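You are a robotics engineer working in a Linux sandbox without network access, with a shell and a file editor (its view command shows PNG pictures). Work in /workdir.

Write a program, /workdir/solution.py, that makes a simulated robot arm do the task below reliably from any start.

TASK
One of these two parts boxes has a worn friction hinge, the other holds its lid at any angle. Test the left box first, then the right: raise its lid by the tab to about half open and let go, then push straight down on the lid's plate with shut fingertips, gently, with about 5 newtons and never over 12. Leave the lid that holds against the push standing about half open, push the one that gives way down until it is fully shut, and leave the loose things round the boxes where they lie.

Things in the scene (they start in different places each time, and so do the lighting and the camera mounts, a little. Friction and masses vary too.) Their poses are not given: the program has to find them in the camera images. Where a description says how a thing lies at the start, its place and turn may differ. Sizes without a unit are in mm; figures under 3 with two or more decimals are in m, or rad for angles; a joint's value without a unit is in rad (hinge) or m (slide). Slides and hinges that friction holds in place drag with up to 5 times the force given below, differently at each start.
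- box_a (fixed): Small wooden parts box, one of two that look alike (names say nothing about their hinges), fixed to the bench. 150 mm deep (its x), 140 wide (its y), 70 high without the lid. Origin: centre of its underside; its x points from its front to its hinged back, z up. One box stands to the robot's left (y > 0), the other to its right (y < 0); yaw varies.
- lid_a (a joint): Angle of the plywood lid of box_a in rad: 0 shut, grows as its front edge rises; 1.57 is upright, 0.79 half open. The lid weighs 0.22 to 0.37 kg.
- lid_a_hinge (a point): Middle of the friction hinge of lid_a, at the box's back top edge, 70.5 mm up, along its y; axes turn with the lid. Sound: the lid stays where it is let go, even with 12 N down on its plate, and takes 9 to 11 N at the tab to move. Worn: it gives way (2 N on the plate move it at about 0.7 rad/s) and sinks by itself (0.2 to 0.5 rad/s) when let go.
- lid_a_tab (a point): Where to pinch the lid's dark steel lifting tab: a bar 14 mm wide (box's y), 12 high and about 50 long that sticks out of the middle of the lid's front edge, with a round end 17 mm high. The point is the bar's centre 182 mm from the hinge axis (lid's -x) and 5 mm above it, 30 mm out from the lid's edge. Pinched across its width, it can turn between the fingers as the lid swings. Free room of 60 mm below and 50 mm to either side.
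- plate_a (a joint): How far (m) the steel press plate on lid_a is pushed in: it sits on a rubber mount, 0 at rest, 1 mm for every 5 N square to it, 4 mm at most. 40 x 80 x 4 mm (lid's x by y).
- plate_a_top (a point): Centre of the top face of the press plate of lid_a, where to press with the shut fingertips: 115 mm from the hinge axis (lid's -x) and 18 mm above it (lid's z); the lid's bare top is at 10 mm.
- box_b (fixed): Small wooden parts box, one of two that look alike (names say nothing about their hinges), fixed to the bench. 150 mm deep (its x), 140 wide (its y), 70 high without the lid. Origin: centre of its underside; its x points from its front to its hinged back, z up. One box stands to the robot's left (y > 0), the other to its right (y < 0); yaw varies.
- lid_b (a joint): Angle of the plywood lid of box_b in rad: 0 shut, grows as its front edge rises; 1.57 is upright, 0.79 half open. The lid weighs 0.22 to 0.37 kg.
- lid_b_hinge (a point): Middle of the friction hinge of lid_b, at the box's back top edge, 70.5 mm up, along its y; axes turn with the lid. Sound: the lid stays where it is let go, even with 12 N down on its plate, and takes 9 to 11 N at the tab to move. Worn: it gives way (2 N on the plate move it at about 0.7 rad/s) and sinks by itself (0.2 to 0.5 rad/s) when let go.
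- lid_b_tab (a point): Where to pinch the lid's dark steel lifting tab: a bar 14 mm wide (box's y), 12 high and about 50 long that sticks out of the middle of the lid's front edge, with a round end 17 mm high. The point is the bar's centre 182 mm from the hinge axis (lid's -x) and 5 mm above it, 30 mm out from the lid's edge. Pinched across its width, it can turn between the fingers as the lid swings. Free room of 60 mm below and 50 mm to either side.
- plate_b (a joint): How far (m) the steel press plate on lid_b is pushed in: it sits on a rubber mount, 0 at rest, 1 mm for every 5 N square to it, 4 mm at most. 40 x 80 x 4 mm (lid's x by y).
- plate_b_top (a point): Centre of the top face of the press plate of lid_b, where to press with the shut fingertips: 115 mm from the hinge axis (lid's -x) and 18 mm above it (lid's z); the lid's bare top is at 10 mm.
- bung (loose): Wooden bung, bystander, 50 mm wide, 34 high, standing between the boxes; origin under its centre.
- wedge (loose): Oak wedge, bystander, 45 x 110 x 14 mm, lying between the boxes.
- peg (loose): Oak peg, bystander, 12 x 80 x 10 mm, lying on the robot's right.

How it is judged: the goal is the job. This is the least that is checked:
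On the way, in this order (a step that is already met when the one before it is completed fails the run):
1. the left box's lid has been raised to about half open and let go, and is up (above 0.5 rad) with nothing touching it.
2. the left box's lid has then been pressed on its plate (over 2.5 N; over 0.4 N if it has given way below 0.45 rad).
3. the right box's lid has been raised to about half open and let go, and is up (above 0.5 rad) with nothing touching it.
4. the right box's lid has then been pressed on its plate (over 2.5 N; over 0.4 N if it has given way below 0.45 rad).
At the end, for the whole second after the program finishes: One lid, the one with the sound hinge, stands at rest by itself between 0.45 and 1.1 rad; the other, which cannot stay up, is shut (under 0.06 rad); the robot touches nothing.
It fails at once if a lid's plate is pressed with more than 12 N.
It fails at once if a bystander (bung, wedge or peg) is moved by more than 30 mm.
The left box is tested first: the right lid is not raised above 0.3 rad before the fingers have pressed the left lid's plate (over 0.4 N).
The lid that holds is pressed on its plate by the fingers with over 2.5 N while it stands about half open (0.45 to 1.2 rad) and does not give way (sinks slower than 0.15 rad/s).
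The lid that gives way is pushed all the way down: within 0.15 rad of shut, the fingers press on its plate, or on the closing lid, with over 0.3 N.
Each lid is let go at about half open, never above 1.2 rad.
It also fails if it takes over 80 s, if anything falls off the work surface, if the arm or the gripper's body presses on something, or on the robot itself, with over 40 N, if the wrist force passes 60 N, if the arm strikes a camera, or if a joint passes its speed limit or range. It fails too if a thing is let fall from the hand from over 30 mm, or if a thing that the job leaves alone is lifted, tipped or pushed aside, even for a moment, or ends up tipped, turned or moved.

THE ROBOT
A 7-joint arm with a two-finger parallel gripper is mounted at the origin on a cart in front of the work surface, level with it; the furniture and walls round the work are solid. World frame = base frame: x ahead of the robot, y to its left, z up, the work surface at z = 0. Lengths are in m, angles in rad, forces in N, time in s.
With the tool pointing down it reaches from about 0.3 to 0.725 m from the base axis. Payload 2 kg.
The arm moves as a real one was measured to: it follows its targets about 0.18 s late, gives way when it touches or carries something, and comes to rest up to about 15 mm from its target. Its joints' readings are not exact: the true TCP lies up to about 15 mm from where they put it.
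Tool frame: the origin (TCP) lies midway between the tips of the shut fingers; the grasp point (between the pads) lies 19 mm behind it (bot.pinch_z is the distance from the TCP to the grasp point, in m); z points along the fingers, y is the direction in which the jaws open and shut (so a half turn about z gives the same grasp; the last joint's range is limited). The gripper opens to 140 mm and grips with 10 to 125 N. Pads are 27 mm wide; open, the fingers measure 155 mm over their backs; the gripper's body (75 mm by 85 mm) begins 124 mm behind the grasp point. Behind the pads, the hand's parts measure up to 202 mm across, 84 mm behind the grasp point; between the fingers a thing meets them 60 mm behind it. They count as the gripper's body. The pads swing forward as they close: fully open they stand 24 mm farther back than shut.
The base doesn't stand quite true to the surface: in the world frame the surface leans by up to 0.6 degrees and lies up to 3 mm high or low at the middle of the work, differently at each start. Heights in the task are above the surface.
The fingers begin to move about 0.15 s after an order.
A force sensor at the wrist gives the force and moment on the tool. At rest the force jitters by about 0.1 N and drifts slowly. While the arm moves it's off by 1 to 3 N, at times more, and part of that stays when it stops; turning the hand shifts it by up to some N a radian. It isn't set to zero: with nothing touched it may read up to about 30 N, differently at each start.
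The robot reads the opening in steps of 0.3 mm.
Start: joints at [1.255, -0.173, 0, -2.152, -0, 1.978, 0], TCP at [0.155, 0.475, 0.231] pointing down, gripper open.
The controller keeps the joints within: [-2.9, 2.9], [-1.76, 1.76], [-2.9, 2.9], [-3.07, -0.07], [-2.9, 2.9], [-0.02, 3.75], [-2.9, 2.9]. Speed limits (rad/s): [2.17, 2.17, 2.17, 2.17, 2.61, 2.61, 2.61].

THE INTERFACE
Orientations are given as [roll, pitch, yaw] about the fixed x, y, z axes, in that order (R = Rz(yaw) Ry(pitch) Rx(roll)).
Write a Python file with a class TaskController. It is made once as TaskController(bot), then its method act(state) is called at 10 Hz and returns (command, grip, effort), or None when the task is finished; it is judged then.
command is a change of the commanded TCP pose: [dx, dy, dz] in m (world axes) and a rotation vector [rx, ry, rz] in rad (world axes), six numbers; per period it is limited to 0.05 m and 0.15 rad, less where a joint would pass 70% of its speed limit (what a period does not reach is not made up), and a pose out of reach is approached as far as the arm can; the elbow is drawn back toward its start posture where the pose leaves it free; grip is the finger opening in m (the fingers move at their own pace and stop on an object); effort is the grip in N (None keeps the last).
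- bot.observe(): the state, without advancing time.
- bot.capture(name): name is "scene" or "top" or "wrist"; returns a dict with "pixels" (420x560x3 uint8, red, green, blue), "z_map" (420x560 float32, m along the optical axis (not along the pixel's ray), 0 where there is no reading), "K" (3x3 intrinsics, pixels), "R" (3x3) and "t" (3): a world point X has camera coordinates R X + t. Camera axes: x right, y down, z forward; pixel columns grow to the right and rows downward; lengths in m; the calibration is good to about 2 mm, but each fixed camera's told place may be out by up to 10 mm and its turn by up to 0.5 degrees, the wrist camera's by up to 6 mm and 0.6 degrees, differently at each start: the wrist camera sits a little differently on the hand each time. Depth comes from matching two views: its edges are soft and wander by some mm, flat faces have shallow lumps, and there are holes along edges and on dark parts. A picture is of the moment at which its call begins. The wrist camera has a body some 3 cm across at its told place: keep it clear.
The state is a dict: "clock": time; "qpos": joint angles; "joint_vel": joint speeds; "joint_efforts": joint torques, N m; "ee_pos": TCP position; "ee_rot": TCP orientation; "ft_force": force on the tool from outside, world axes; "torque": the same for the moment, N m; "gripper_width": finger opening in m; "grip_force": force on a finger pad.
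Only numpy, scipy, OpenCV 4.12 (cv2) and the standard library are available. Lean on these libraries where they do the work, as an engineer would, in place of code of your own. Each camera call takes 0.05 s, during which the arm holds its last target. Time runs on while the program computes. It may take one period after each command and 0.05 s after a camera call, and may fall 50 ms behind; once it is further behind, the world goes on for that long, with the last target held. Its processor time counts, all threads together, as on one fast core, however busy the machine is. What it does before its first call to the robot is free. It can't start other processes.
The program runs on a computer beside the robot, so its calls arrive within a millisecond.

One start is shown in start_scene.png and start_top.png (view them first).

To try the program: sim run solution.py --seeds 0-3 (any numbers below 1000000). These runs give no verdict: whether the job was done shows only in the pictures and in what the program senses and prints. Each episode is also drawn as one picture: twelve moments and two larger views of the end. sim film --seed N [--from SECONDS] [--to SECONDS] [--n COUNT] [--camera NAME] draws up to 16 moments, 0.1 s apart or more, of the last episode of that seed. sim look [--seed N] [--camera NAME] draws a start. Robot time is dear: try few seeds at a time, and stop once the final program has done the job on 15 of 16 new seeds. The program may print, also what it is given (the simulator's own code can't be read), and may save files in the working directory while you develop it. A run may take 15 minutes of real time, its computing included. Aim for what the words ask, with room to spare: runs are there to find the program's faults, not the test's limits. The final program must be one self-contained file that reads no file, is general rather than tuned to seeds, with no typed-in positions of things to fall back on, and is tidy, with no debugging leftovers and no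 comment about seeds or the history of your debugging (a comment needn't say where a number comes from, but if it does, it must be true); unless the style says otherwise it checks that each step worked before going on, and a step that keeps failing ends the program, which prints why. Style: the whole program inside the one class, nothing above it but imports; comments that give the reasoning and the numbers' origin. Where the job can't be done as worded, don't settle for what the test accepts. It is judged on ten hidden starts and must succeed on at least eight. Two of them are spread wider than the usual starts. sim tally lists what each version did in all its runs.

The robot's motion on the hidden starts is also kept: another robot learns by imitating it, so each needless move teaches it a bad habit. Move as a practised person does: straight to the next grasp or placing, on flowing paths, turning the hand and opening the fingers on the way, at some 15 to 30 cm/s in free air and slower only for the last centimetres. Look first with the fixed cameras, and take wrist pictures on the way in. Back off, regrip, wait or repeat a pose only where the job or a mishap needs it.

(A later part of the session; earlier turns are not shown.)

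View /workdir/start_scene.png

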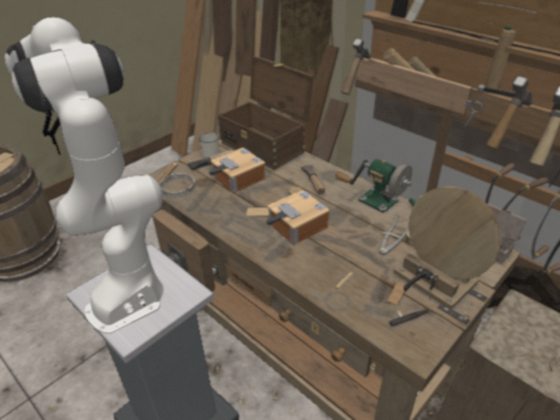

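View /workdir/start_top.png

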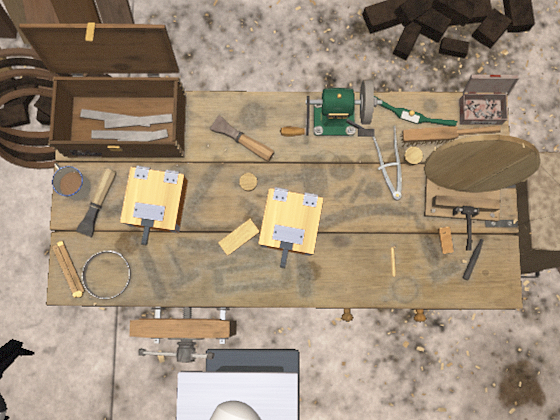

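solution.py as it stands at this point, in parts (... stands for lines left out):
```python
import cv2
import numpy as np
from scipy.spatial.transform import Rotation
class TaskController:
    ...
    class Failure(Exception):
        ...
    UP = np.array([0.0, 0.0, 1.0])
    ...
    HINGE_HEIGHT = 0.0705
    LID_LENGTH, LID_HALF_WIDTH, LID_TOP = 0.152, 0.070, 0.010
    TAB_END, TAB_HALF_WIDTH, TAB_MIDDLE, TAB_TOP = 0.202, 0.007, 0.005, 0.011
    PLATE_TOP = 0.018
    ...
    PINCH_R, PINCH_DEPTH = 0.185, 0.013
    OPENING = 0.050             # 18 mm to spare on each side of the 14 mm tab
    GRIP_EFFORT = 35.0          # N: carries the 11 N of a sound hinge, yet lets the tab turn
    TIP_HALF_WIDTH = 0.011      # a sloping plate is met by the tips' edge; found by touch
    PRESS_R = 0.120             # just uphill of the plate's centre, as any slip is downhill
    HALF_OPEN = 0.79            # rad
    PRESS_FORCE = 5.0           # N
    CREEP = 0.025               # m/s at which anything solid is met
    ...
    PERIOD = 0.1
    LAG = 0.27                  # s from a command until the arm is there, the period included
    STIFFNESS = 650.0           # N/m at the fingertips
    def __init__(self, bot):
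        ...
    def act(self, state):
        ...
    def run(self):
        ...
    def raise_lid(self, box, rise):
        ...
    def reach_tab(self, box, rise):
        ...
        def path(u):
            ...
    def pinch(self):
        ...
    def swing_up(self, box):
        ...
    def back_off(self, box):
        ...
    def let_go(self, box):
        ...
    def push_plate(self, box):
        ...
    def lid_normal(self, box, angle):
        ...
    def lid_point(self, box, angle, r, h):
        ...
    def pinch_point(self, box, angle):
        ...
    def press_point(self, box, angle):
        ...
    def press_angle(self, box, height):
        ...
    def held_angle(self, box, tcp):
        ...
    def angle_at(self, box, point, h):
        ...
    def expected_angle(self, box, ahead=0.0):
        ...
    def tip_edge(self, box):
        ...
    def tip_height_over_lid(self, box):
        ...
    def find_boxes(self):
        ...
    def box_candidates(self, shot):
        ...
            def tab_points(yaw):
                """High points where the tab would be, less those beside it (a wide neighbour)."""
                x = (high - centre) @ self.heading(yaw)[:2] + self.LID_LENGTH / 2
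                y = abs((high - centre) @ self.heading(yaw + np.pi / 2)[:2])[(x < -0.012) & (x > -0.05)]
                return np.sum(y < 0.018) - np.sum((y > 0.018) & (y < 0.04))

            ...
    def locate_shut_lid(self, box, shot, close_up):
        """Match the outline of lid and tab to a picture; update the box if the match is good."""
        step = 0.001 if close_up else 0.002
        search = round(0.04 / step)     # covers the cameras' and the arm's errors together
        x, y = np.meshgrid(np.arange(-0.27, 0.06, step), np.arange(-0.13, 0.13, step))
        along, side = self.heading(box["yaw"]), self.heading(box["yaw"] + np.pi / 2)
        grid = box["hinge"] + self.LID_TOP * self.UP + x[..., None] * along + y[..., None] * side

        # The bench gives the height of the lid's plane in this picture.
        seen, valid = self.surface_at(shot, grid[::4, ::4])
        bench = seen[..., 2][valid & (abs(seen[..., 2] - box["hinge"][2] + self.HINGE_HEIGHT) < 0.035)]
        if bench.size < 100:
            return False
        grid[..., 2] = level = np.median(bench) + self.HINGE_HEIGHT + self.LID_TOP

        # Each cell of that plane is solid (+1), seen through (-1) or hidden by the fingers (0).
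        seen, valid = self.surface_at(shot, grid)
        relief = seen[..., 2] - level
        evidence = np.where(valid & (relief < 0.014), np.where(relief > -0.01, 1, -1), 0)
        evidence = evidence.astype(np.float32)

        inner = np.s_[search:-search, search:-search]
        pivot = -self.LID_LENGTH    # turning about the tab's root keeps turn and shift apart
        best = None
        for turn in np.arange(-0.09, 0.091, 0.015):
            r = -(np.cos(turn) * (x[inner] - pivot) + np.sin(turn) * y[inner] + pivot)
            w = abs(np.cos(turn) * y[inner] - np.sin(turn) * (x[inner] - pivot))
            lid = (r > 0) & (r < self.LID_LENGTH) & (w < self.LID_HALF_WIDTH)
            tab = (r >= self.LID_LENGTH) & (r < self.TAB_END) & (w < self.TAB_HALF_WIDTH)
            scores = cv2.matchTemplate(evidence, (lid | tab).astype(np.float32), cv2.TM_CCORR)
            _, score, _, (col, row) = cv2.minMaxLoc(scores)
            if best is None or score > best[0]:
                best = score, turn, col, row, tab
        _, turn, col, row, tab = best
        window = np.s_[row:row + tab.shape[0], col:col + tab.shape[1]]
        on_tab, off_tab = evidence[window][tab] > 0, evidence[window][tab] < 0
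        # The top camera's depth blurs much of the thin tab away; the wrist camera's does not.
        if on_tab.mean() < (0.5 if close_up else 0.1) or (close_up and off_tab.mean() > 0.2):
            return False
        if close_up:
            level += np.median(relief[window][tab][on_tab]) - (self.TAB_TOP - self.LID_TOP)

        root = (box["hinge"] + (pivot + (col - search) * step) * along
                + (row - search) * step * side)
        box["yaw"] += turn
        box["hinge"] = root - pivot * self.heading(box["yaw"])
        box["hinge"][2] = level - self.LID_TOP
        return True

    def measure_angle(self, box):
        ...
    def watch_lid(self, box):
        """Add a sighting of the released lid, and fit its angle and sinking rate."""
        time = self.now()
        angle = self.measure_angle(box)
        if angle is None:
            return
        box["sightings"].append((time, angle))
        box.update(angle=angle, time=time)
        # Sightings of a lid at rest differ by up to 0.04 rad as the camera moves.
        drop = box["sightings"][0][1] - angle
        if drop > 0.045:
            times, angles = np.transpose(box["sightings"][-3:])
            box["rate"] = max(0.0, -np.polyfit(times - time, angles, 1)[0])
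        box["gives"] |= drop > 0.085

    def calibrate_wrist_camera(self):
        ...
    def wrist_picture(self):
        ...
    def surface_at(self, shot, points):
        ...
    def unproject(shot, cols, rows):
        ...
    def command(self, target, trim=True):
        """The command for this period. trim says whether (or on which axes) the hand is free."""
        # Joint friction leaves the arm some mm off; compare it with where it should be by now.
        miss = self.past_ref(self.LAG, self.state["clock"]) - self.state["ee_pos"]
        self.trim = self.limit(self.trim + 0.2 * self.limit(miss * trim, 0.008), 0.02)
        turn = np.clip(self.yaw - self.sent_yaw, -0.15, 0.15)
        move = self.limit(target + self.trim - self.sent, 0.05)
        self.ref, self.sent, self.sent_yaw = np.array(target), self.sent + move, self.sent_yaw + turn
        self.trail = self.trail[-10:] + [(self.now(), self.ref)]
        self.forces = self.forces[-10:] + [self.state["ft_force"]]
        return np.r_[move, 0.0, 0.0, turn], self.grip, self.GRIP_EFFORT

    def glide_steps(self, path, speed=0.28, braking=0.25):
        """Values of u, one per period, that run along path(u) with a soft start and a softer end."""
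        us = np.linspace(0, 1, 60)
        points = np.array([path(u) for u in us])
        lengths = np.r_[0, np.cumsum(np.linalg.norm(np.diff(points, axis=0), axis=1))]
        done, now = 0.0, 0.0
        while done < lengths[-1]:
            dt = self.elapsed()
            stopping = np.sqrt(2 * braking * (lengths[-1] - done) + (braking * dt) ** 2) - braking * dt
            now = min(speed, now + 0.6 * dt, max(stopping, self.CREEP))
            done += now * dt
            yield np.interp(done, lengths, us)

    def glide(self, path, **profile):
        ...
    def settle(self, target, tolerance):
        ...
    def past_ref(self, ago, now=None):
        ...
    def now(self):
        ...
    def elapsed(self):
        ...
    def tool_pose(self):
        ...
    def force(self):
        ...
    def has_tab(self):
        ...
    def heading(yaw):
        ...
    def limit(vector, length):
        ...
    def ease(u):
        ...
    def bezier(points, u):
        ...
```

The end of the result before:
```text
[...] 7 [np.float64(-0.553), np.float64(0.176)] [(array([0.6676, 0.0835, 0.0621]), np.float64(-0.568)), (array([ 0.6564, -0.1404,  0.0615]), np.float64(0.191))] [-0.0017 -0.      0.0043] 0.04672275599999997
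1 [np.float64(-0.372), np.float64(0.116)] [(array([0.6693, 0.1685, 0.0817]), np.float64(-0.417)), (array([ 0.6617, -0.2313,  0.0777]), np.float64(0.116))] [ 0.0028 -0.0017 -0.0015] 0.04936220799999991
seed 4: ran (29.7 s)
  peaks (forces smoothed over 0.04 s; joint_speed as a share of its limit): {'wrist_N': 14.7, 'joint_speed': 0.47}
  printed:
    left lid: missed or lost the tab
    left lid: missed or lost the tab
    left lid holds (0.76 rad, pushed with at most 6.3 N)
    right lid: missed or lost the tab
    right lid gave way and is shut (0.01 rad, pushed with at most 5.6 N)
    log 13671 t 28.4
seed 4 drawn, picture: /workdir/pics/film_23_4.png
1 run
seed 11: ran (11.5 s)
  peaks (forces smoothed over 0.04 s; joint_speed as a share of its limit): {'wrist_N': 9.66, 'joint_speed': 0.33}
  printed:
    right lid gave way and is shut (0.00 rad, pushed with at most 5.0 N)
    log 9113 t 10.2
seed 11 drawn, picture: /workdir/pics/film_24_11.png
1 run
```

```bash
cd /workdir; sed -n 1,260p solution.py; awk 'length>100{print FILENAME": "FNR": "length}' solution.py
```

```text
import cv2
import numpy as np
from scipy.spatial.transform import Rotation


class TaskController:
    """Tests the hinges of two parts boxes, left then right.

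    For each box: pinch the tab, swing the lid half open, let go, and push down on the plate
    with shut fingertips. A lid that holds is left standing; one that gives way is pushed shut.

    The job is one generator that yields a command per control period. Places on a lid are
    given as (r, h): r from the hinge axis toward the tab, h above the lid's underside.
    """

    class Failure(Exception):
        """A step could not be done; the text says why."""

    UP = np.array([0.0, 0.0, 1.0])

    # The box (m), from the task's description; TAB_END was measured with the wrist camera.
    HINGE_HEIGHT = 0.0705
    LID_LENGTH, LID_HALF_WIDTH, LID_TOP = 0.152, 0.070, 0.010
    TAB_END, TAB_HALF_WIDTH, TAB_MIDDLE, TAB_TOP = 0.202, 0.007, 0.005, 0.011
    PLATE_TOP = 0.018

    # The hand on the lid (m). Pinching a little beyond the tab's nominal 182 mm, and nearer the
    # tips than the grasp point, keeps the pads' corners clear of the lid's edge at half open.
    PINCH_R, PINCH_DEPTH = 0.185, 0.013
    OPENING = 0.050             # 18 mm to spare on each side of the 14 mm tab
    GRIP_EFFORT = 35.0          # N: carries the 11 N of a sound hinge, yet lets the tab turn
    TIP_HALF_WIDTH = 0.011      # a sloping plate is met by the tips' edge; found by touch
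    PRESS_R = 0.120             # just uphill of the plate's centre, as any slip is downhill

    HALF_OPEN = 0.79            # rad
    PRESS_FORCE = 5.0           # N
    CREEP = 0.025               # m/s at which anything solid is met

    # The arm, as measured in trial moves.
    PERIOD = 0.1
    LAG = 0.27                  # s from a command until the arm is there, the period included
    STIFFNESS = 650.0           # N/m at the fingertips

    def __init__(self, bot):
        self.bot = bot
        self.state = None
        self.grip = 0.14
        self.job = self.run()

    def act(self, state):
        self.state = state
        try:
            return next(self.job, None)
        except self.Failure as why:
            print(f"Stopped: {why}")
            return None

    # ------------------------------------------------------------------ the job

    def run(self):
        self.ref = np.array(self.state["ee_pos"], float)    # where the TCP is meant to be
        self.yaw = self.sent_yaw = float(self.state["ee_rot"][2])
        self.trim = np.zeros(3)                             # added to ref against joint friction
        self.sent = self.ref.copy()                         # the arm's commanded position
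        self.trail = [(self.now(), self.ref)]
        self.forces = []

        boxes = self.find_boxes()
        self.camera_error = self.calibrate_wrist_camera()
        rise = 0.0
        for box in boxes:
            yield from self.raise_lid(box, rise)
            yield from self.let_go(box)
            yield from self.push_plate(box)
            print(f"{box['name']} lid {'holds' if box['holds'] else 'gave way and is shut'}"
                  f" ({box['angle']:.2f} rad, pushed with at most {box['peak']:.1f} N)")
            rise = 0.17     # leave upward, so that the way on passes over a standing tab

        start = self.ref
        yield from self.glide(lambda u: start + 0.06 * u * self.UP, braking=0.4)
        yield from self.settle(self.ref, 0.025)
        if boxes[0]["holds"] == boxes[1]["holds"]:
            raise self.Failure("both lids behaved alike, but exactly one hinge should be worn")

    def raise_lid(self, box, rise):
        """Pinch the tab and swing the lid half open; after a miss or a slip, look and try again."""
        for _ in range(3):
            if (yield from self.reach_tab(box, rise)) and (yield from self.pinch()) \
                    and (yield from self.swing_up(box)):
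                return
            print(f"{box['name']} lid: missed or lost the tab")
            yield from self.back_off(box)
            rise = 0.0
        raise self.Failure(f"could not raise the {box['name']} lid in three tries")

    def reach_tab(self, box, rise):
        """One curve that ends straight down round the tab, corrected by pictures on the way."""
        start, start_yaw = self.ref, self.yaw
        goal, yaw = self.pinch_point(box, box["angle"]), box["yaw"]
        across = (goal - start) * [1, 1, 0]
        lead_out = [start + rise / 2 * self.UP, start + rise * self.UP] if rise else [start + across / 2]
        lead_in = np.clip(np.linalg.norm(across), 0.03, 0.18) * self.UP

        def path(u):
            return self.bezier([start, *lead_out, goal + lead_in, goal + lead_in / 3, goal], u)

        # A lid left standing by a slip was located while it was shut, and needs no pictures.
        look_at = [] if box["angle"] > 0 else [0.18, 0.14, 0.11, 0.08]      # m from the goal
        sightings = 0 if look_at else 1
        for u in self.glide_steps(path):
            if np.linalg.norm(self.state["ee_pos"] - start) > rise / 8:
                self.grip = self.OPENING    # once the tips are off the last plate
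            self.yaw = start_yaw + (yaw - start_yaw) * self.ease(u / 0.7)
            yield self.command(path(u))
            if look_at and np.linalg.norm(self.state["ee_pos"] - goal) < look_at[0]:
                look_at.pop(0)
                sightings += self.locate_shut_lid(box, self.wrist_picture(), close_up=True)
            if not sightings and not look_at:
                return False
            # New estimates are blended in, so that the path does not jump.
            goal = goal + 0.5 * (self.pinch_point(box, box["angle"]) - goal)
            yaw += 0.5 * (box["yaw"] - yaw)
        return (yield from self.settle(self.pinch_point(box, box["angle"]), 0.006))

    def pinch(self):
        """Shut the fingers and check that the tab is between them."""
        # The sensor's offset changes as the hand turns; from here to the push it does not turn.
        self.force_zero = np.median(self.forces[-5:], axis=0)
        self.grip = 0.0
        for step in range(10):
            yield self.command(self.ref, trim=step < 2)     # the pads land after 0.3 s
            if self.has_tab() and self.state["grip_force"] > self.GRIP_EFFORT / 2:
                return True
        return False

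    def swing_up(self, box):
        """Carry the tab along its arc with the hand upright; the tab turns between the pads."""
        angle = held = box["angle"]
        rate = lead = 0.0
        for _ in range(50):
            # Under load the soft arm trails by 0.1 to 0.2 rad, so the target goes that much further.
            trailing = self.held_angle(box, self.past_ref(self.LAG)) - held
            lead += 0.5 * (trailing - lead)
            left = max(0.0, self.HALF_OPEN + lead - angle)
            rate = min(rate + 0.3, np.clip(5.0 * left, 0.3, 0.9))      # 0.9 rad/s is 17 cm/s
            angle += rate * self.PERIOD
            yield self.command(self.pinch_point(box, angle), trim=False)
            if not self.has_tab() or np.linalg.norm(self.force()) > 45.0:
                return False
            before, held = held, self.held_angle(box, self.state["ee_pos"])
            # The lid goes on rising for the 0.15 s that the fingers take to start opening.
            if held + 1.5 * (held - before) > self.HALF_OPEN:
                return True
        return False

    def back_off(self, box):
        """Let go, rise clear of the tab, and see where the lid comes to rest."""
        self.grip = self.OPENING
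        self.ref = np.array(self.state["ee_pos"], float)
        for _ in range(3):
            yield self.command(self.ref, trim=False)
        start = self.ref
        yield from self.glide(lambda u: start + 0.06 * u * self.UP, braking=0.4)
        last = np.inf
        for _ in range(15):
            angle = self.measure_angle(box) or 0.0
            if last - angle < 0.02:
                break
            last = angle
            for _ in range(3):
                yield self.command(self.ref)
        box["angle"] = angle if angle > 0.08 else 0.0

    def let_go(self, box):
        """Open, hop off the tab to above the plate and shut the fingers, watching the lid.

        A worn lid can be down in 1.6 s, so the hand heads for where the plate is going to be.
        """
        self.grip = self.OPENING
        yield self.command(self.ref, trim=False)
        box.update(angle=self.HALF_OPEN, rate=0.0, time=self.now(), sightings=[], gives=False)
        velocity = np.zeros(3)
        for step in range(30):
            if step >= 1:
                self.watch_lid(box)
                # The fingers need 0.25 s to close to the tab's width; by then they are over it.
                if self.tip_height_over_lid(box) > 0.004:
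                    self.grip = 0.0
            angle = self.expected_angle(box, self.LAG)
            offset = self.press_point(box, angle) - self.ref
            gap = np.linalg.norm(offset[:2])
            if self.grip == 0.0 and gap < 0.012 and len(box["sightings"]) >= 2:
                return
            # The height kept over the plate shrinks with the gap, more steeply than the lid.
            offset[2] += 0.008 + min(1.3 * gap, 0.04 * np.sin(angle))
            velocity += self.limit(self.limit(4.0 * offset, 0.18) - velocity, 0.08)
            yield self.command(self.ref + velocity * self.elapsed(), trim=step >= 3)
        raise self.Failure(f"lost sight of the {box['name']} lid after letting go")

    def push_plate(self, box):
        """Push down until 5 N are borne: by the hinge, or by the box under the shut lid."""
        shut = self.press_point(box, 0.0)[2]
        speed, borne, box["peak"] = 0.06, 0.0, 0.0
        last_time, last_tip = self.state["clock"] - self.PERIOD, self.state["ee_pos"][2]
        for _ in range(100):
            tip = self.state["ee_pos"][2]
            tip_speed = max(0.0, (last_tip - tip) / (self.state["clock"] - last_time))
            last_time, last_tip = self.state["clock"], tip

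            # Measured square to the plate, so that tips sliding down its slope do not count.
            clearance = self.tip_height_over_lid(box) - self.PLATE_TOP
            if clearance > 0.011 and self.now() > box["time"] + self.PERIOD:
                self.watch_lid(box)
            # The pictures place the plate to about 2 mm: well beyond that, it has given way.
            box["gives"] |= clearance < -0.005
            angle = self.expected_angle(box, self.LAG)
            room = self.ref[2] - self.press_point(box, angle)[2]

            # Anything that may be solid is met at a creep. A lid that gives way takes 3 to 4 N
            # to move 7 cm/s faster than it sinks by itself.
            sinking = box["rate"] * self.PRESS_R * np.cos(angle)
            top_speed = sinking + (0.07 + 2.0 * max(room, 0.0) if box["gives"]
                                   else np.clip(3.0 * (room - 0.002), self.CREEP, 0.08))
            top_speed = min(top_speed, speed + (0.06 if room > 0 else 0.025),
                            np.clip(3.5 * (self.ref[2] - shut - 0.002), self.CREEP, 0.15))

            # The push counts as the mean of the force and of its part square to the plate, so
            # that on a sloping lid both are within 1 N of the 5 N wanted.
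            force = self.force()
            touching = clearance < 0.006 or box["gives"]
            box["peak"] = max(box["peak"], np.linalg.norm(force))
            push = (np.linalg.norm(force) + force @ self.lid_normal(box, angle)) / 2
            push = push if force[2] > (1.0 if touching else 4.0) else 0.0
            speed = top_speed
            if push:
                # Travel that is commanded but not yet made will add force, unless the lid yields.
                pending = self.past_ref(0.3)[2] - self.ref[2] - 0.3 * tip_speed
                lack = self.PRESS_FORCE - push - self.STIFFNESS * pending
                speed = np.clip(tip_speed + 0.5 * lack / self.STIFFNESS / self.PERIOD,
                                -0.05, top_speed)

            # The tips go straight down, and follow the plate's arc as far as the lid yields.
            if box["gives"]:
                angle = min(angle, self.press_angle(box, tip - tip_speed * self.LAG))
            target = self.ref + 0.6 * (self.press_point(box, angle) - self.ref)
            target[2] = self.ref[2] - speed * self.elapsed()
            # Near the plate the trim only keeps the hand on its line, until the load is on.
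            on_line = push < 0.6 * self.PRESS_FORCE
            yield self.command(target, trim=np.array([on_line, on_line, not touching]))

            # 5 mm/s at the plate is 0.06 rad/s: the lid is at rest.
            steady = push > 0.88 * self.PRESS_FORCE and tip_speed < 0.005
            borne = borne + self.PERIOD if steady else 0.0
            if borne > 0.45:
                break
        else:
            raise self.Failure(f"the push on the {box['name']} lid's plate never met 5 N")

        felt = self.angle_at(box, self.tip_edge(box), self.PLATE_TOP)
        seen = self.measure_angle(box)
solution.py: 101: 105
solution.py: 141: 101
solution.py: 355: 104
solution.py: 374: 103
solution.py: 501: 101
solution.py: 507: 101
solution.py: 514: 103
```

```bash
cd /workdir; python3 - <<'E'
s=open('solution.py').read()
def rep(a,b):
    global s
    assert a in s,a
    s=s.replace(a,b)
rep('''            # The tips go straight down, and follow the plate's arc as far as the lid yields.
            if box["gives"]:
                angle = min(angle, self.press_angle(box, tip - tip_speed * self.LAG))
''','')
rep('''            # The push counts as the mean''','''            # The tips go straight down, and follow the plate's arc as far as the lid yields.
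            if box["gives"]:
                angle = min(angle, self.press_angle(box, tip - tip_speed * self.LAG))

            # The push counts as the mean''')
rep("both are within 1 N of the 5 N wanted.","both are near the 5 N wanted.")
rep('''            box["rate"] = max(0.0, -np.polyfit(times - time, angles, 1)[0])
''','''            rate = -np.polyfit(times - time, angles, 1)[0]
            box["rate"] = rate if rate > 0.12 else 0.0      # any slower, a creep overtakes it
''')
rep('''        lead_out = [start + rise / 2 * self.UP, start + rise * self.UP] if rise else [start + across / 2]
''','''        lead_out = ([start + rise / 2 * self.UP, start + rise * self.UP] if rise
                    else [start + across / 2])
''')
rep("# Under load the soft arm trails by 0.1 to 0.2 rad, so the target goes that much further.","# Under load the soft arm trails by up to 0.3 rad; the target goes that much further.")
rep('''                y = abs((high - centre) @ self.heading(yaw + np.pi / 2)[:2])[(x < -0.012) & (x > -0.05)]
''','''                y = abs((high - centre) @ self.heading(yaw + np.pi / 2)[:2])
                y = y[(x < -0.012) & (x > -0.05)]
''')
rep('''        bench = seen[..., 2][valid & (abs(seen[..., 2] - box["hinge"][2] + self.HINGE_HEIGHT) < 0.035)]
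''','''        heights = seen[valid][:, 2]
        bench = heights[abs(heights - (box["hinge"][2] - self.HINGE_HEIGHT)) < 0.035]
''')
rep("Values of u, one per period, that run along path(u) with a soft start and a softer end.","Values of u, one per period, that run along path(u), starting and ending softly.")
rep('''        done, now = 0.0, 0.0
''','''        done, pace = 0.0, 0.0
''')
rep('''            stopping = np.sqrt(2 * braking * (lengths[-1] - done) + (braking * dt) ** 2) - braking * dt
            now = min(speed, now + 0.6 * dt, max(stopping, self.CREEP))
            done += now * dt
''','''            left = lengths[-1] - done
            stopping = np.sqrt(2 * braking * left + (braking * dt) ** 2) - braking * dt
            pace = min(speed, pace + 0.6 * dt, max(stopping, self.CREEP))
            done += pace * dt
''')
rep("self.ref, self.sent, self.sent_yaw = np.array(target), self.sent + move, self.sent_yaw + turn","self.ref = np.array(target)\n        self.sent, self.sent_yaw = self.sent + move, self.sent_yaw + turn")
rep('''    # The arm, as measured in trial moves.
    PERIOD = 0.1
''','''    PERIOD = 0.1                # s

    # The arm, as measured in trial moves.
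''')
open('solution.py','w').write(s)
E
sed -n 258,570p solution.py; sim run solution.py --seeds 100-107 | grep -v printed | cut -c1-140
```

```text
                break
        else:
            raise self.Failure(f"the push on the {box['name']} lid's plate never met 5 N")

        felt = self.angle_at(box, self.tip_edge(box), self.PLATE_TOP)
        seen = self.measure_angle(box)
        angle = max(0.0, felt if seen is None else (felt + seen) / 2)
        box.update(angle=angle, holds=angle > 0.45)
        if not (angle < 0.06 or 0.45 < angle < 1.1):
            raise self.Failure(f"the {box['name']} lid is stuck at {angle:.2f} rad")

    # ------------------------------------------------------------------ lid geometry

    def lid_normal(self, box, angle):
        return np.sin(angle) * self.heading(box["yaw"]) + np.cos(angle) * self.UP

    def lid_point(self, box, angle, r, h):
        outward = np.sin(angle) * self.UP - np.cos(angle) * self.heading(box["yaw"])
        return box["hinge"] + r * outward + h * self.lid_normal(box, angle)

    def pinch_point(self, box, angle):
        """TCP position that has the tab between the pads."""
        return (self.lid_point(box, angle, self.PINCH_R, self.TAB_MIDDLE)
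                - self.PINCH_DEPTH * self.UP)

    def press_point(self, box, angle):
        """TCP position at which the fingertips' edge touches the plate."""
        return (self.lid_point(box, angle, self.PRESS_R, self.PLATE_TOP)
                + self.TIP_HALF_WIDTH * self.heading(box["yaw"]))

    def press_angle(self, box, height):
        """Lid angle at which the pressed spot is at this height."""
        sine = (height - box["hinge"][2]) / np.hypot(self.PRESS_R, self.PLATE_TOP)
        return max(0.0, np.arcsin(np.clip(sine, 0, 1)) - np.arctan2(self.PLATE_TOP, self.PRESS_R))

    def held_angle(self, box, tcp):
        """Lid angle at which a hand at tcp holds the tab."""
        return self.angle_at(box, tcp + self.PINCH_DEPTH * self.UP, self.TAB_MIDDLE)

    def angle_at(self, box, point, h):
        """Lid angle at which the point lies at h on the lid."""
        out, up = (box["hinge"] - point) @ self.heading(box["yaw"]), point[2] - box["hinge"][2]
        return np.arctan2(up, out) - np.arcsin(h / np.hypot(up, out))

    def expected_angle(self, box, ahead=0.0):
        return max(0.0, box["angle"] - box["rate"] * (self.now() + ahead - box["time"]))

    def tip_edge(self, box):
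        """The edge of the fingertips that is nearest to a sloping lid."""
        return self.state["ee_pos"] - self.TIP_HALF_WIDTH * self.heading(box["yaw"])

    def tip_height_over_lid(self, box):
        normal = self.lid_normal(box, self.expected_angle(box))
        return (self.tip_edge(box) - box["hinge"]) @ normal

    # ------------------------------------------------------------------ seeing
    # Only depth is used: colours change with the lighting, and glare whitens even the fingers.

    def find_boxes(self):
        """Both shut boxes from the top camera, the left one first."""
        for _ in range(3):
            shot = self.bot.capture("top")
            boxes = [box for box in self.box_candidates(shot)
                     if self.locate_shut_lid(box, shot, close_up=False)]
            if len(boxes) == 2:
                boxes.sort(key=lambda box: -box["hinge"][1])
                boxes[0]["name"], boxes[1]["name"] = "left", "right"
                return boxes
        raise self.Failure(f"the top camera shows {len(boxes)} boxes, not two")

    def box_candidates(self, shot):
        """Lid-sized plateaus at lid height within the arm's reach, each turned by its tab."""
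        rows, cols = np.indices(shot["z_map"].shape)
        points, valid = self.unproject(shot, cols, rows)
        valid &= (points[..., 0] > 0.25) & (np.hypot(points[..., 0], points[..., 1]) < 0.95)

        bench = points[valid & (abs(points[..., 2]) < 0.04)][::9]
        design = np.c_[bench[:, :2], np.ones(len(bench))]
        inliers = np.ones(len(bench), bool)
        for tolerance in (0.015, 0.008, 0.005, 0.005):
            plane = np.linalg.lstsq(design[inliers], bench[inliers, 2], rcond=None)[0]
            inliers = abs(design @ plane - bench[:, 2]) < tolerance
        height = points[..., 2] - points[..., :2] @ plane[:2] - plane[2]

        raised = valid & (height > 0.055) & (height < 0.11)
        mask = cv2.morphologyEx(raised.astype(np.uint8), cv2.MORPH_CLOSE, np.ones((3, 3), np.uint8))
        # 15 pixels are about 40 mm: this takes off the tabs and anything thin that touches a lid.
        mask = cv2.morphologyEx(mask, cv2.MORPH_OPEN,
                                cv2.getStructuringElement(cv2.MORPH_ELLIPSE, (15, 15)))
        count, labels = cv2.connectedComponents(mask)
        high = points[valid & (height > 0.04) & (height < 0.11)][:, :2]
        for label in range(1, count):
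            top = points[raised & (labels == label)][:, :2].astype(np.float32)
            centre, sides, degrees = cv2.minAreaRect(top)
            if min(sides) < 0.12 or max(sides) > 0.19:
                continue

            def tab_points(yaw):
                """High points where the tab would be, less those beside it (a wide neighbour)."""
                x = (high - centre) @ self.heading(yaw)[:2] + self.LID_LENGTH / 2
                y = abs((high - centre) @ self.heading(yaw + np.pi / 2)[:2])
                y = y[(x < -0.012) & (x > -0.05)]
                return np.sum(y < 0.018) - np.sum((y > 0.018) & (y < 0.04))

            yaws = (np.radians(degrees) + np.arange(4) * np.pi / 2 + np.pi) % (2 * np.pi) - np.pi
            yaw = max(yaws, key=tab_points)
            middle = np.array([*centre, plane @ [*centre, 1.0] + self.HINGE_HEIGHT])
            yield {"hinge": middle + self.heading(yaw) * self.LID_LENGTH / 2, "yaw": yaw,
                   "angle": 0.0}

    def locate_shut_lid(self, box, shot, close_up):
        """Match the outline of lid and tab to a picture; update the box if the match is good."""
        step = 0.001 if close_up else 0.002
        search = round(0.04 / step)     # covers the cameras' and the arm's errors together
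        x, y = np.meshgrid(np.arange(-0.27, 0.06, step), np.arange(-0.13, 0.13, step))
        along, side = self.heading(box["yaw"]), self.heading(box["yaw"] + np.pi / 2)
        grid = box["hinge"] + self.LID_TOP * self.UP + x[..., None] * along + y[..., None] * side

        # The bench gives the height of the lid's plane in this picture.
        seen, valid = self.surface_at(shot, grid[::4, ::4])
        heights = seen[valid][:, 2]
        bench = heights[abs(heights - (box["hinge"][2] - self.HINGE_HEIGHT)) < 0.035]
        if bench.size < 100:
            return False
        grid[..., 2] = level = np.median(bench) + self.HINGE_HEIGHT + self.LID_TOP

        # Each cell of that plane is solid (+1), seen through (-1) or hidden by the fingers (0).
        seen, valid = self.surface_at(shot, grid)
        relief = seen[..., 2] - level
        evidence = np.where(valid & (relief < 0.014), np.where(relief > -0.01, 1, -1), 0)
        evidence = evidence.astype(np.float32)

        inner = np.s_[search:-search, search:-search]
        pivot = -self.LID_LENGTH    # turning about the tab's root keeps turn and shift apart
        best = None
        for turn in np.arange(-0.09, 0.091, 0.015):
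            r = -(np.cos(turn) * (x[inner] - pivot) + np.sin(turn) * y[inner] + pivot)
            w = abs(np.cos(turn) * y[inner] - np.sin(turn) * (x[inner] - pivot))
            lid = (r > 0) & (r < self.LID_LENGTH) & (w < self.LID_HALF_WIDTH)
            tab = (r >= self.LID_LENGTH) & (r < self.TAB_END) & (w < self.TAB_HALF_WIDTH)
            scores = cv2.matchTemplate(evidence, (lid | tab).astype(np.float32), cv2.TM_CCORR)
            _, score, _, (col, row) = cv2.minMaxLoc(scores)
            if best is None or score > best[0]:
                best = score, turn, col, row, tab
        _, turn, col, row, tab = best
        window = np.s_[row:row + tab.shape[0], col:col + tab.shape[1]]
        on_tab, off_tab = evidence[window][tab] > 0, evidence[window][tab] < 0
        # The top camera's depth blurs much of the thin tab away; the wrist camera's does not.
        if on_tab.mean() < (0.5 if close_up else 0.1) or (close_up and off_tab.mean() > 0.2):
            return False
        if close_up:
            level += np.median(relief[window][tab][on_tab]) - (self.TAB_TOP - self.LID_TOP)

        root = (box["hinge"] + (pivot + (col - search) * step) * along
                + (row - search) * step * side)
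        box["yaw"] += turn
        box["hinge"] = root - pivot * self.heading(box["yaw"])
        box["hinge"][2] = level - self.LID_TOP
        return True

    def measure_angle(self, box):
        """The lid angle that best explains a wrist picture, or None if the lid is not in it."""
        shot = self.wrist_picture()
        r, w = (a.ravel() for a in np.meshgrid(np.arange(0.05, 0.148, 0.006),
                                               np.arange(-0.06, 0.061, 0.008)))
        h = np.where((abs(r - 0.115) < 0.02) & (abs(w) < 0.04), self.PLATE_TOP, self.LID_TOP)
        side = w[:, None] * self.heading(box["yaw"] + np.pi / 2)
        angles = np.arange(-0.04, 1.15, 0.01)
        model = np.array([self.lid_point(box, a, r[:, None], h[:, None]) + side for a in angles])
        normals = np.array([self.lid_normal(box, a) for a in angles])
        seen, valid = self.surface_at(shot, model)
        off_face = np.einsum("apk,ak->ap", seen - model, normals)
        beyond = (seen - model) @ shot["R"][2]
        # Points on the lid's face speak for an angle; seeing through the face speaks against it.
        on_face = np.exp(-(off_face / 0.004) ** 2) * (abs(beyond) < 0.02)
        score = (valid * (on_face - 0.5 * (beyond > 0.02))).sum(axis=1)
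        return max(0.0, angles[score.argmax()]) if score.max() > 15 else None

    def watch_lid(self, box):
        """Add a sighting of the released lid, and fit its angle and sinking rate."""
        time = self.now()
        angle = self.measure_angle(box)
        if angle is None:
            return
        box["sightings"].append((time, angle))
        box.update(angle=angle, time=time)
        # Sightings of a lid at rest differ by up to 0.04 rad as the camera moves.
        drop = box["sightings"][0][1] - angle
        if drop > 0.045:
            times, angles = np.transpose(box["sightings"][-3:])
            rate = -np.polyfit(times - time, angles, 1)[0]
            box["rate"] = rate if rate > 0.12 else 0.0      # any slower, a creep overtakes it
        box["gives"] |= drop > 0.085

    def calibrate_wrist_camera(self):
        """The wrist camera's error in tool axes, from where it sees the wide-open pads."""
        shot = self.bot.capture("wrist")
        rows, cols = np.nonzero((shot["z_map"] > 0) & (shot["z_map"] < 0.3))
        rotation, tcp = self.tool_pose()
        points = (self.unproject(shot, cols, rows)[0] - tcp) @ rotation
        eye = (-shot["R"].T @ shot["t"] - tcp) @ rotation
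        half = self.state["gripper_width"] / 2
        errors = []
        for pad_y in (-half, half):
            pad = points[(abs(points[:, 0]) < 0.03) & (abs(points[:, 1] - pad_y) < 0.015)
                         & (points[:, 2] > -0.07) & (points[:, 2] < -0.005)]
            if len(pad) < 100:
                continue
            y = np.median(pad[:, 1])
            pad = pad[abs(pad[:, 1] - y) < 0.004]
            # Cutting the rays with the pad's face gives a sharper outline than the depth does.
            pad = eye + (pad - eye) * ((y - eye[1]) / (pad[:, 1] - eye[1]))[:, None]
            x = np.percentile(pad[pad[:, 2] > -0.055, 0], [10, 90]).mean()
            # -2 mm and -28 mm are about what these two measures average over several mountings.
            errors.append([x + 0.002, y - pad_y, np.percentile(pad[:, 2], 97) + 0.028])
        if not errors:
            raise self.Failure("the wrist camera does not show the fingers")
        return np.mean(errors, axis=0)

    def wrist_picture(self):
        rotation, _ = self.tool_pose()
        shot = dict(self.bot.capture("wrist"))
        shot["t"] = shot["t"] + shot["R"] @ rotation @ self.camera_error
        return shot

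    def surface_at(self, shot, points):
        """The surface points that a picture shows in the directions of the given points."""
        pixels = (points @ shot["R"].T + shot["t"]) @ shot["K"].T
        cols, rows = (np.rint(pixels[..., i] / pixels[..., 2]).astype(int) for i in (0, 1))
        height, width = shot["z_map"].shape
        inside = (cols >= 0) & (cols < width) & (rows >= 0) & (rows < height)
        seen, valid = self.unproject(shot, cols * inside, rows * inside)
        return seen, valid & inside

    @staticmethod
    def unproject(shot, cols, rows):
        depth = shot["z_map"][rows, cols]
        rays = np.stack([cols * depth, rows * depth, depth], axis=-1) @ np.linalg.inv(shot["K"]).T
        return (rays - shot["t"]) @ shot["R"], depth > 0

    # ------------------------------------------------------------------ moving and feeling

    def command(self, target, trim=True):
        """The command for this period. trim says whether (or on which axes) the hand is free."""
        # Joint friction leaves the arm some mm off; compare it with where it should be by now.
        miss = self.past_ref(self.LAG, self.state["clock"]) - self.state["ee_pos"]
        self.trim = self.limit(self.trim + 0.2 * self.limit(miss * trim, 0.008), 0.02)
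        turn = np.clip(self.yaw - self.sent_yaw, -0.15, 0.15)
        move = self.limit(target + self.trim - self.sent, 0.05)
        self.ref = np.array(target)
        self.sent, self.sent_yaw = self.sent + move, self.sent_yaw + turn
        self.trail = self.trail[-10:] + [(self.now(), self.ref)]
        self.forces = self.forces[-10:] + [self.state["ft_force"]]
        return np.r_[move, 0.0, 0.0, turn], self.grip, self.GRIP_EFFORT

    def glide_steps(self, path, speed=0.28, braking=0.25):
        """Values of u, one per period, that run along path(u), starting and ending softly."""
        us = np.linspace(0, 1, 60)
        points = np.array([path(u) for u in us])
        lengths = np.r_[0, np.cumsum(np.linalg.norm(np.diff(points, axis=0), axis=1))]
        done, pace = 0.0, 0.0
        while done < lengths[-1]:
            dt = self.elapsed()
            left = lengths[-1] - done
            stopping = np.sqrt(2 * braking * left + (braking * dt) ** 2) - braking * dt
            pace = min(speed, pace + 0.6 * dt, max(stopping, self.CREEP))
            done += pace * dt
            yield np.interp(done, lengths, us)

    def glide(self, path, **profile):
        for u in self.glide_steps(path, **profile):
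            yield self.command(path(u))

    def settle(self, target, tolerance):
        """Let the lagging arm arrive; False if it does not."""
        for _ in range(15):
            if np.linalg.norm(self.state["ee_pos"] - target) < tolerance:
                return True
            yield self.command(target)
        return False

    def past_ref(self, ago, now=None):
        times, refs = zip(*self.trail)
        time = (self.now() if now is None else now) - ago
        return np.array([np.interp(time, times, axis) for axis in np.transpose(refs)])

    def now(self):
        return self.bot.observe()["clock"]

    def elapsed(self):
        """Time since the last command: a period, or more where a picture was taken."""
        return np.clip(self.now() - self.trail[-1][0], self.PERIOD, 1.5 * self.PERIOD)

    def tool_pose(self):
        state = self.bot.observe()
        return Rotation.from_euler("xyz", state["ee_rot"]).as_matrix(), state["ee_pos"]

    def force(self):
        return self.state["ft_force"] - self.force_zero

    def has_tab(self):
        return abs(self.state["gripper_width"] - 2 * self.TAB_HALF_WIDTH) < 0.005

    @staticmethod
    def heading(yaw):
        return np.array([np.cos(yaw), np.sin(yaw), 0.0])

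    @staticmethod
    def limit(vector, length):
        return vector * min(1.0, length / max(np.linalg.norm(vector), 1e-9))

    @staticmethod
    def ease(u):
seed 100: ran (18.1 s)
  peaks (forces smoothed over 0.04 s; joint_speed as a share of its limit): {'wrist_N': 14.03, 'joint_speed': 0.37}
    left lid holds (0.79 rad, pushed with at most 6.4 N)
    right lid gave way and is shut (0.00 rad, pushed with at most 5.1 N)
seed 101: ran (18.05 s)
  peaks (forces smoothed over 0.04 s; joint_speed as a share of its limit): {'wrist_N': 14.4, 'joint_speed': 0.26}
    left lid gave way and is shut (0.00 rad, pushed with at most 5.1 N)
    right lid holds (0.77 rad, pushed with at most 6.0 N)
seed 102: ran (16.7 s)
  peaks (forces smoothed over 0.04 s; joint_speed as a share of its limit): {'wrist_N': 13.86, 'joint_speed': 0.39}
    left lid holds (0.77 rad, pushed with at most 6.3 N)
    right lid gave way and is shut (0.00 rad, pushed with at most 5.1 N)
seed 103: ran (17.15 s)
  peaks (forces smoothed over 0.04 s; joint_speed as a share of its limit): {'wrist_N': 14.27, 'joint_speed': 0.31}
    left lid gave way and is shut (0.00 rad, pushed with at most 5.1 N)
    right lid holds (0.77 rad, pushed with at most 5.9 N)
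seed 104: ran (16.8 s)
  peaks (forces smoothed over 0.04 s; joint_speed as a share of its limit): {'wrist_N': 14.28, 'joint_speed': 0.4}
    left lid holds (0.78 rad, pushed with at most 6.4 N)
    right lid gave way and is shut (0.00 rad, pushed with at most 5.4 N)
seed 105: ran (17.7 s)
  peaks (forces smoothed over 0.04 s; joint_speed as a share of its limit): {'wrist_N': 13.84, 'joint_speed': 0.36}
    left lid holds (0.75 rad, pushed with at most 6.4 N)
    right lid gave way and is shut (0.00 rad, pushed with at most 4.9 N)
seed 106: ran (17.2 s)
  peaks (forces smoothed over 0.04 s; joint_speed as a share of its limit): {'wrist_N': 14.01, 'joint_speed': 0.39}
    left lid gave way and is shut (0.00 rad, pushed with at most 5.1 N)
    right lid holds (0.78 rad, pushed with at most 5.8 N)
seed 107: ran (16.6 s)
  peaks (forces smoothed over 0.04 s; joint_speed as a share of its limit): {'wrist_N': 14.37, 'joint_speed': 0.26}
    left lid holds (0.76 rad, pushed with at most 6.0 N)
    right lid gave way and is shut (0.00 rad, pushed with at most 6.5 N)
seed 100 drawn, picture: /workdir/pics/film_32_100.png
seed 101 drawn, picture: /workdir/pics/film_32_101.png
seed 102 drawn, picture: /workdir/pics/film_32_102.png
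seed 103 drawn, picture: /workdir/pics/film_32_103.png
seed 104 drawn, picture: /workdir/pics/film_32_104.png
seed 105 drawn, picture: /workdir/pics/film_32_105.png
seed 106 drawn, picture: /workdir/pics/film_32_106.png
seed 107 drawn, picture: /workdir/pics/film_32_107.png
8 run
```

```bash
cd /workdir; sim run solution.py --seeds 108-115 | grep -vE 'printed|drawn' | cut -c1-140; ls pics; python3 - <<'E'
import cv2,glob,numpy as np
o=[]
for s in range(100,116):
    im=cv2.imread(glob.glob(f'pics/film_*_{s}.png')[0]); a=cv2.resize(im[675+110:675+340,600+40:600+480],None,fx=1,fy=1); cv2.putText(a,str(s),(5,20),0,.7,(0,0,255),2); o.append(a)
cv2.imwrite('a.png',np.vstack([np.hstack(o[i:i+4]) for i in range(0,16,4)]))
E
sim look --seed 100 --camera top
```

View /workdir/a.png

```text
seed 108: ran (17.75 s)
  peaks (forces smoothed over 0.04 s; joint_speed as a share of its limit): {'wrist_N': 14.31, 'joint_speed': 0.37}
    left lid holds (0.78 rad, pushed with at most 6.2 N)
    right lid gave way and is shut (0.00 rad, pushed with at most 5.3 N)
seed 109: ran (16.8 s)
  peaks (forces smoothed over 0.04 s; joint_speed as a share of its limit): {'wrist_N': 14.95, 'joint_speed': 0.32}
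    left lid gave way and is shut (0.00 rad, pushed with at most 5.3 N)
    right lid holds (0.76 rad, pushed with at most 6.2 N)
seed 110: ran (16.8 s)
  peaks (forces smoothed over 0.04 s; joint_speed as a share of its limit): {'wrist_N': 13.76, 'joint_speed': 0.27}
    left lid gave way and is shut (0.01 rad, pushed with at most 5.2 N)
    right lid holds (0.77 rad, pushed with at most 6.1 N)
seed 111: ran (17.7 s)
  peaks (forces smoothed over 0.04 s; joint_speed as a share of its limit): {'wrist_N': 14.64, 'joint_speed': 0.38}
    left lid holds (0.79 rad, pushed with at most 6.4 N)
    right lid gave way and is shut (0.00 rad, pushed with at most 4.9 N)
seed 112: ran (17.95 s)
  peaks (forces smoothed over 0.04 s; joint_speed as a share of its limit): {'wrist_N': 14.09, 'joint_speed': 0.38}
    left lid holds (0.77 rad, pushed with at most 6.3 N)
    right lid gave way and is shut (0.00 rad, pushed with at most 5.4 N)
seed 113: ran (16.8 s)
  peaks (forces smoothed over 0.04 s; joint_speed as a share of its limit): {'wrist_N': 13.75, 'joint_speed': 0.39}
    left lid gave way and is shut (0.00 rad, pushed with at most 5.4 N)
    right lid holds (0.77 rad, pushed with at most 5.8 N)
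seed 114: ran (16.45 s)
  peaks (forces smoothed over 0.04 s; joint_speed as a share of its limit): {'wrist_N': 13.76, 'joint_speed': 0.31}
    left lid holds (0.78 rad, pushed with at most 6.1 N)
    right lid gave way and is shut (0.00 rad, pushed with at most 5.0 N)
seed 115: ran (17.2 s)
  peaks (forces smoothed over 0.04 s; joint_speed as a share of its limit): {'wrist_N': 14.05, 'joint_speed': 0.27}
    left lid gave way and is shut (0.00 rad, pushed with at most 6.2 N)
    right lid holds (0.78 rad, pushed with at most 5.9 N)
8 run
film_10_0.png
film_12_1.png
film_12_2.png
film_16_3.png
film_16_4.png
film_16_5.png
film_16_6.png
film_22_10.png
film_22_11.png
film_22_6.png
film_22_7.png
film_22_8.png
film_22_9.png
film_23_4.png
film_24_11.png
film_32_100.png
film_32_101.png
film_32_102.png
film_32_103.png
film_32_104.png
film_32_105.png
film_32_106.png
film_32_107.png
film_40_108.png
film_40_109.png
film_40_110.png
film_40_111.png
film_40_112.png
film_40_113.png
film_40_114.png
film_40_115.png
film_9_0.png
part_0_10.png
picture: /workdir/pics/look_1.png
```

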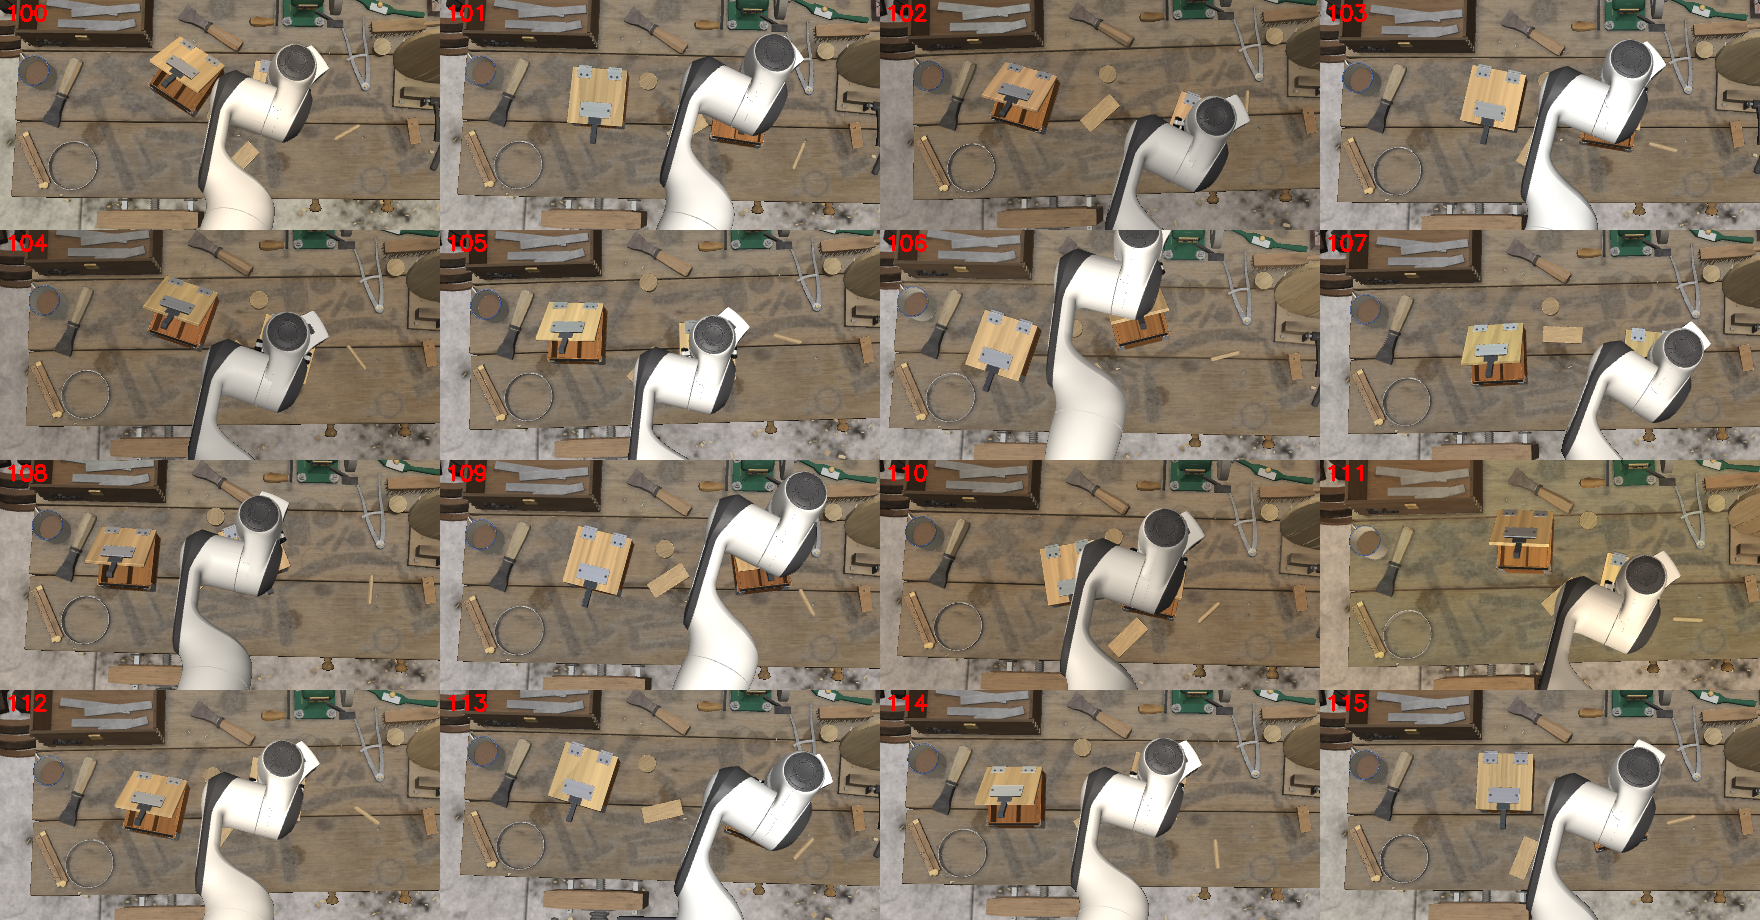

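```bash
cd /workdir; python3 - <<'E'
import cv2,glob,numpy as np
o=[]
for s in range(100,116):
    im=cv2.imread(glob.glob(f'pics/film_*_{s}.png')[0]); a=im[675+70:675+340,80:500].copy(); cv2.putText(a,str(s),(5,20),0,.7,(0,0,255),2); o.append(a)
cv2.imwrite('a.png',np.vstack([np.hstack(o[i:i+4]) for i in range(0,16,4)]))
E
sim tally | tail -20; mkdir -p dev; mv cap.py p1.py v.py l?.py lg.py coarse.py t1.py mk.py dbg.py fault.py worn.py sm.py wp.py o.txt log_*.txt data b.png dev/; ls
```

View /workdir/a.png

```text
version 1, cap.py: 8 runs, on seeds 0-7; peak wrist force 0 N, highest fall 0 mm, largest shift of a thing to be left alone 0 mm
version 2, p1.py: 1 runs, on seeds 0; peak wrist force 9 N, highest fall 0 mm, largest shift of a thing to be left alone 0 mm
version 3, dbg.py: 1 runs, on seeds 0; peak wrist force 15 N, highest fall 0 mm, largest shift of a thing to be left alone 0 mm
version 4, dbg.py: 2 runs, on seeds 1-2; peak wrist force 14 N, highest fall 0 mm, largest shift of a thing to be left alone 0 mm
version 5, dbg.py: 4 runs, on seeds 3-6; peak wrist force 14 N, highest fall 0 mm, largest shift of a thing to be left alone 0 mm
version 6, dbg.py: 6 runs, on seeds 6-11; peak wrist force 15 N, highest fall 0 mm, largest shift of a thing to be left alone 0 mm
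version 7, fault.py: 1 runs, on seeds 4; peak wrist force 15 N, highest fall 0 mm, largest shift of a thing to be left alone 0 mm
version 8, worn.py: 1 runs, on seeds 11; peak wrist force 10 N, highest fall 0 mm, largest shift of a thing to be left alone 0 mm
version 9, solution.py as it stands: 16 runs, on seeds 100-115; peak wrist force 15 N, highest fall 0 mm, largest shift of a thing to be left alone 0 mm
a.png
dev
pics
solution.py
start_scene.png
start_top.png
mv: cannot stat 'lg.py': No such file or directory
```

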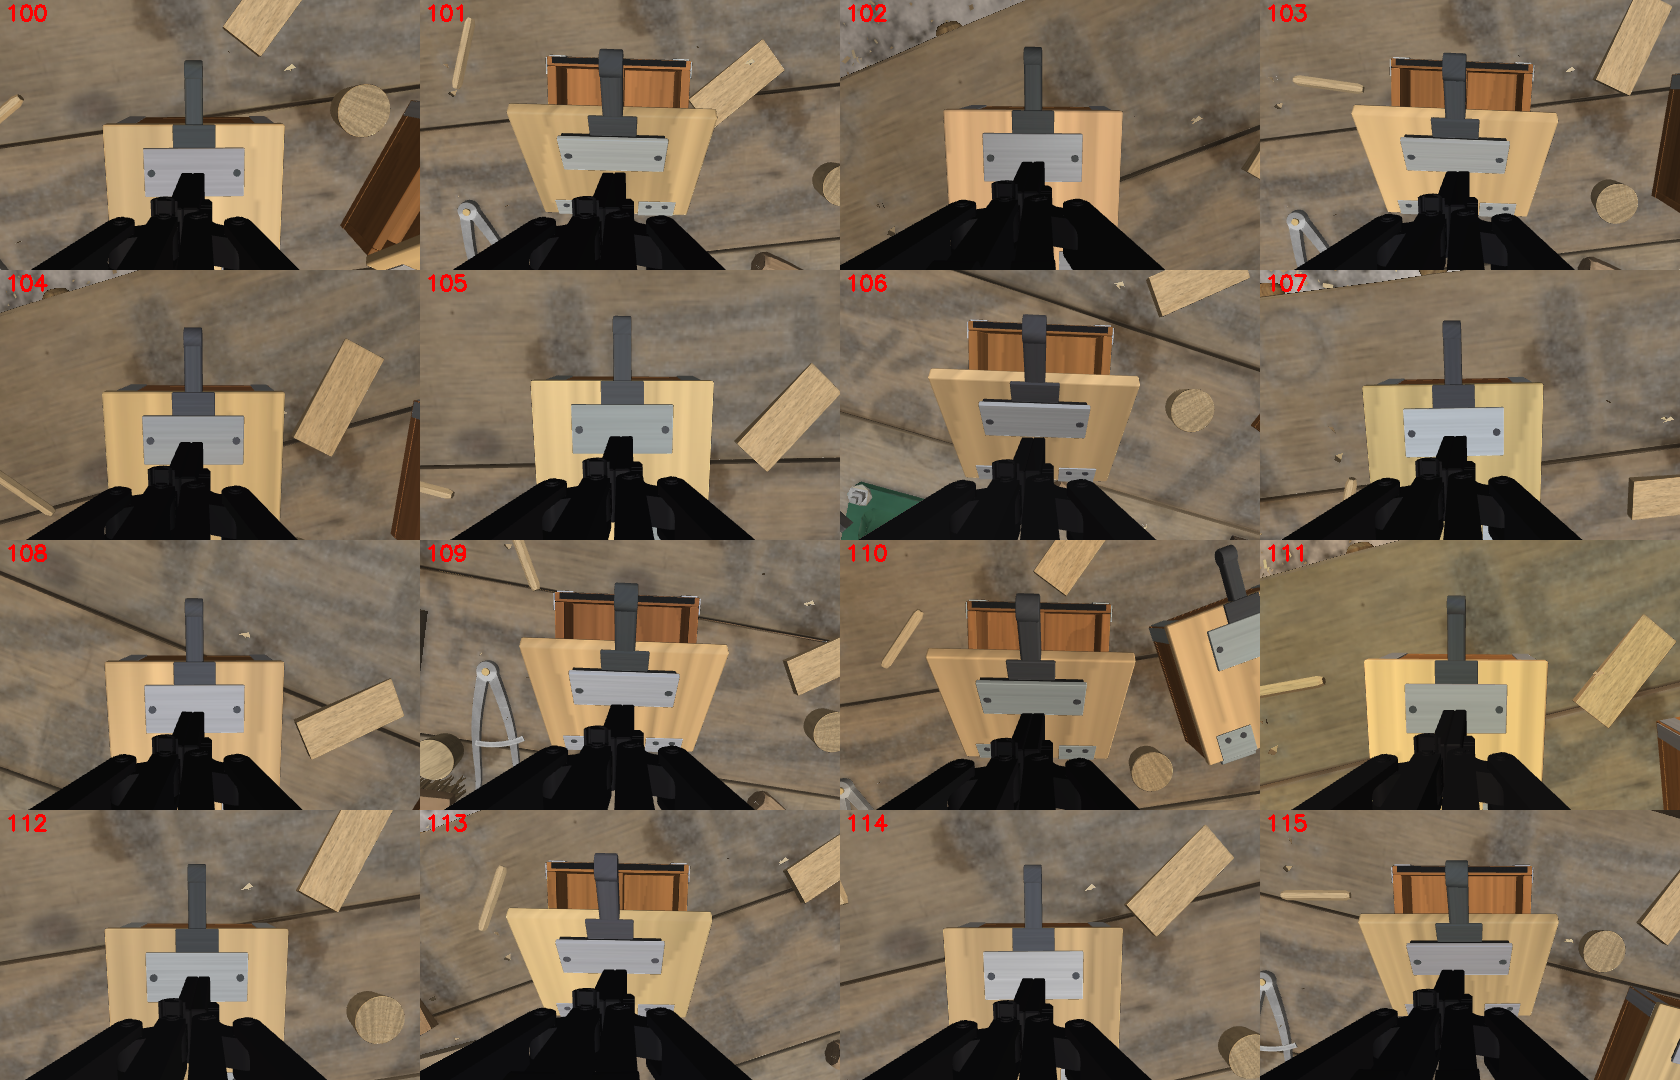

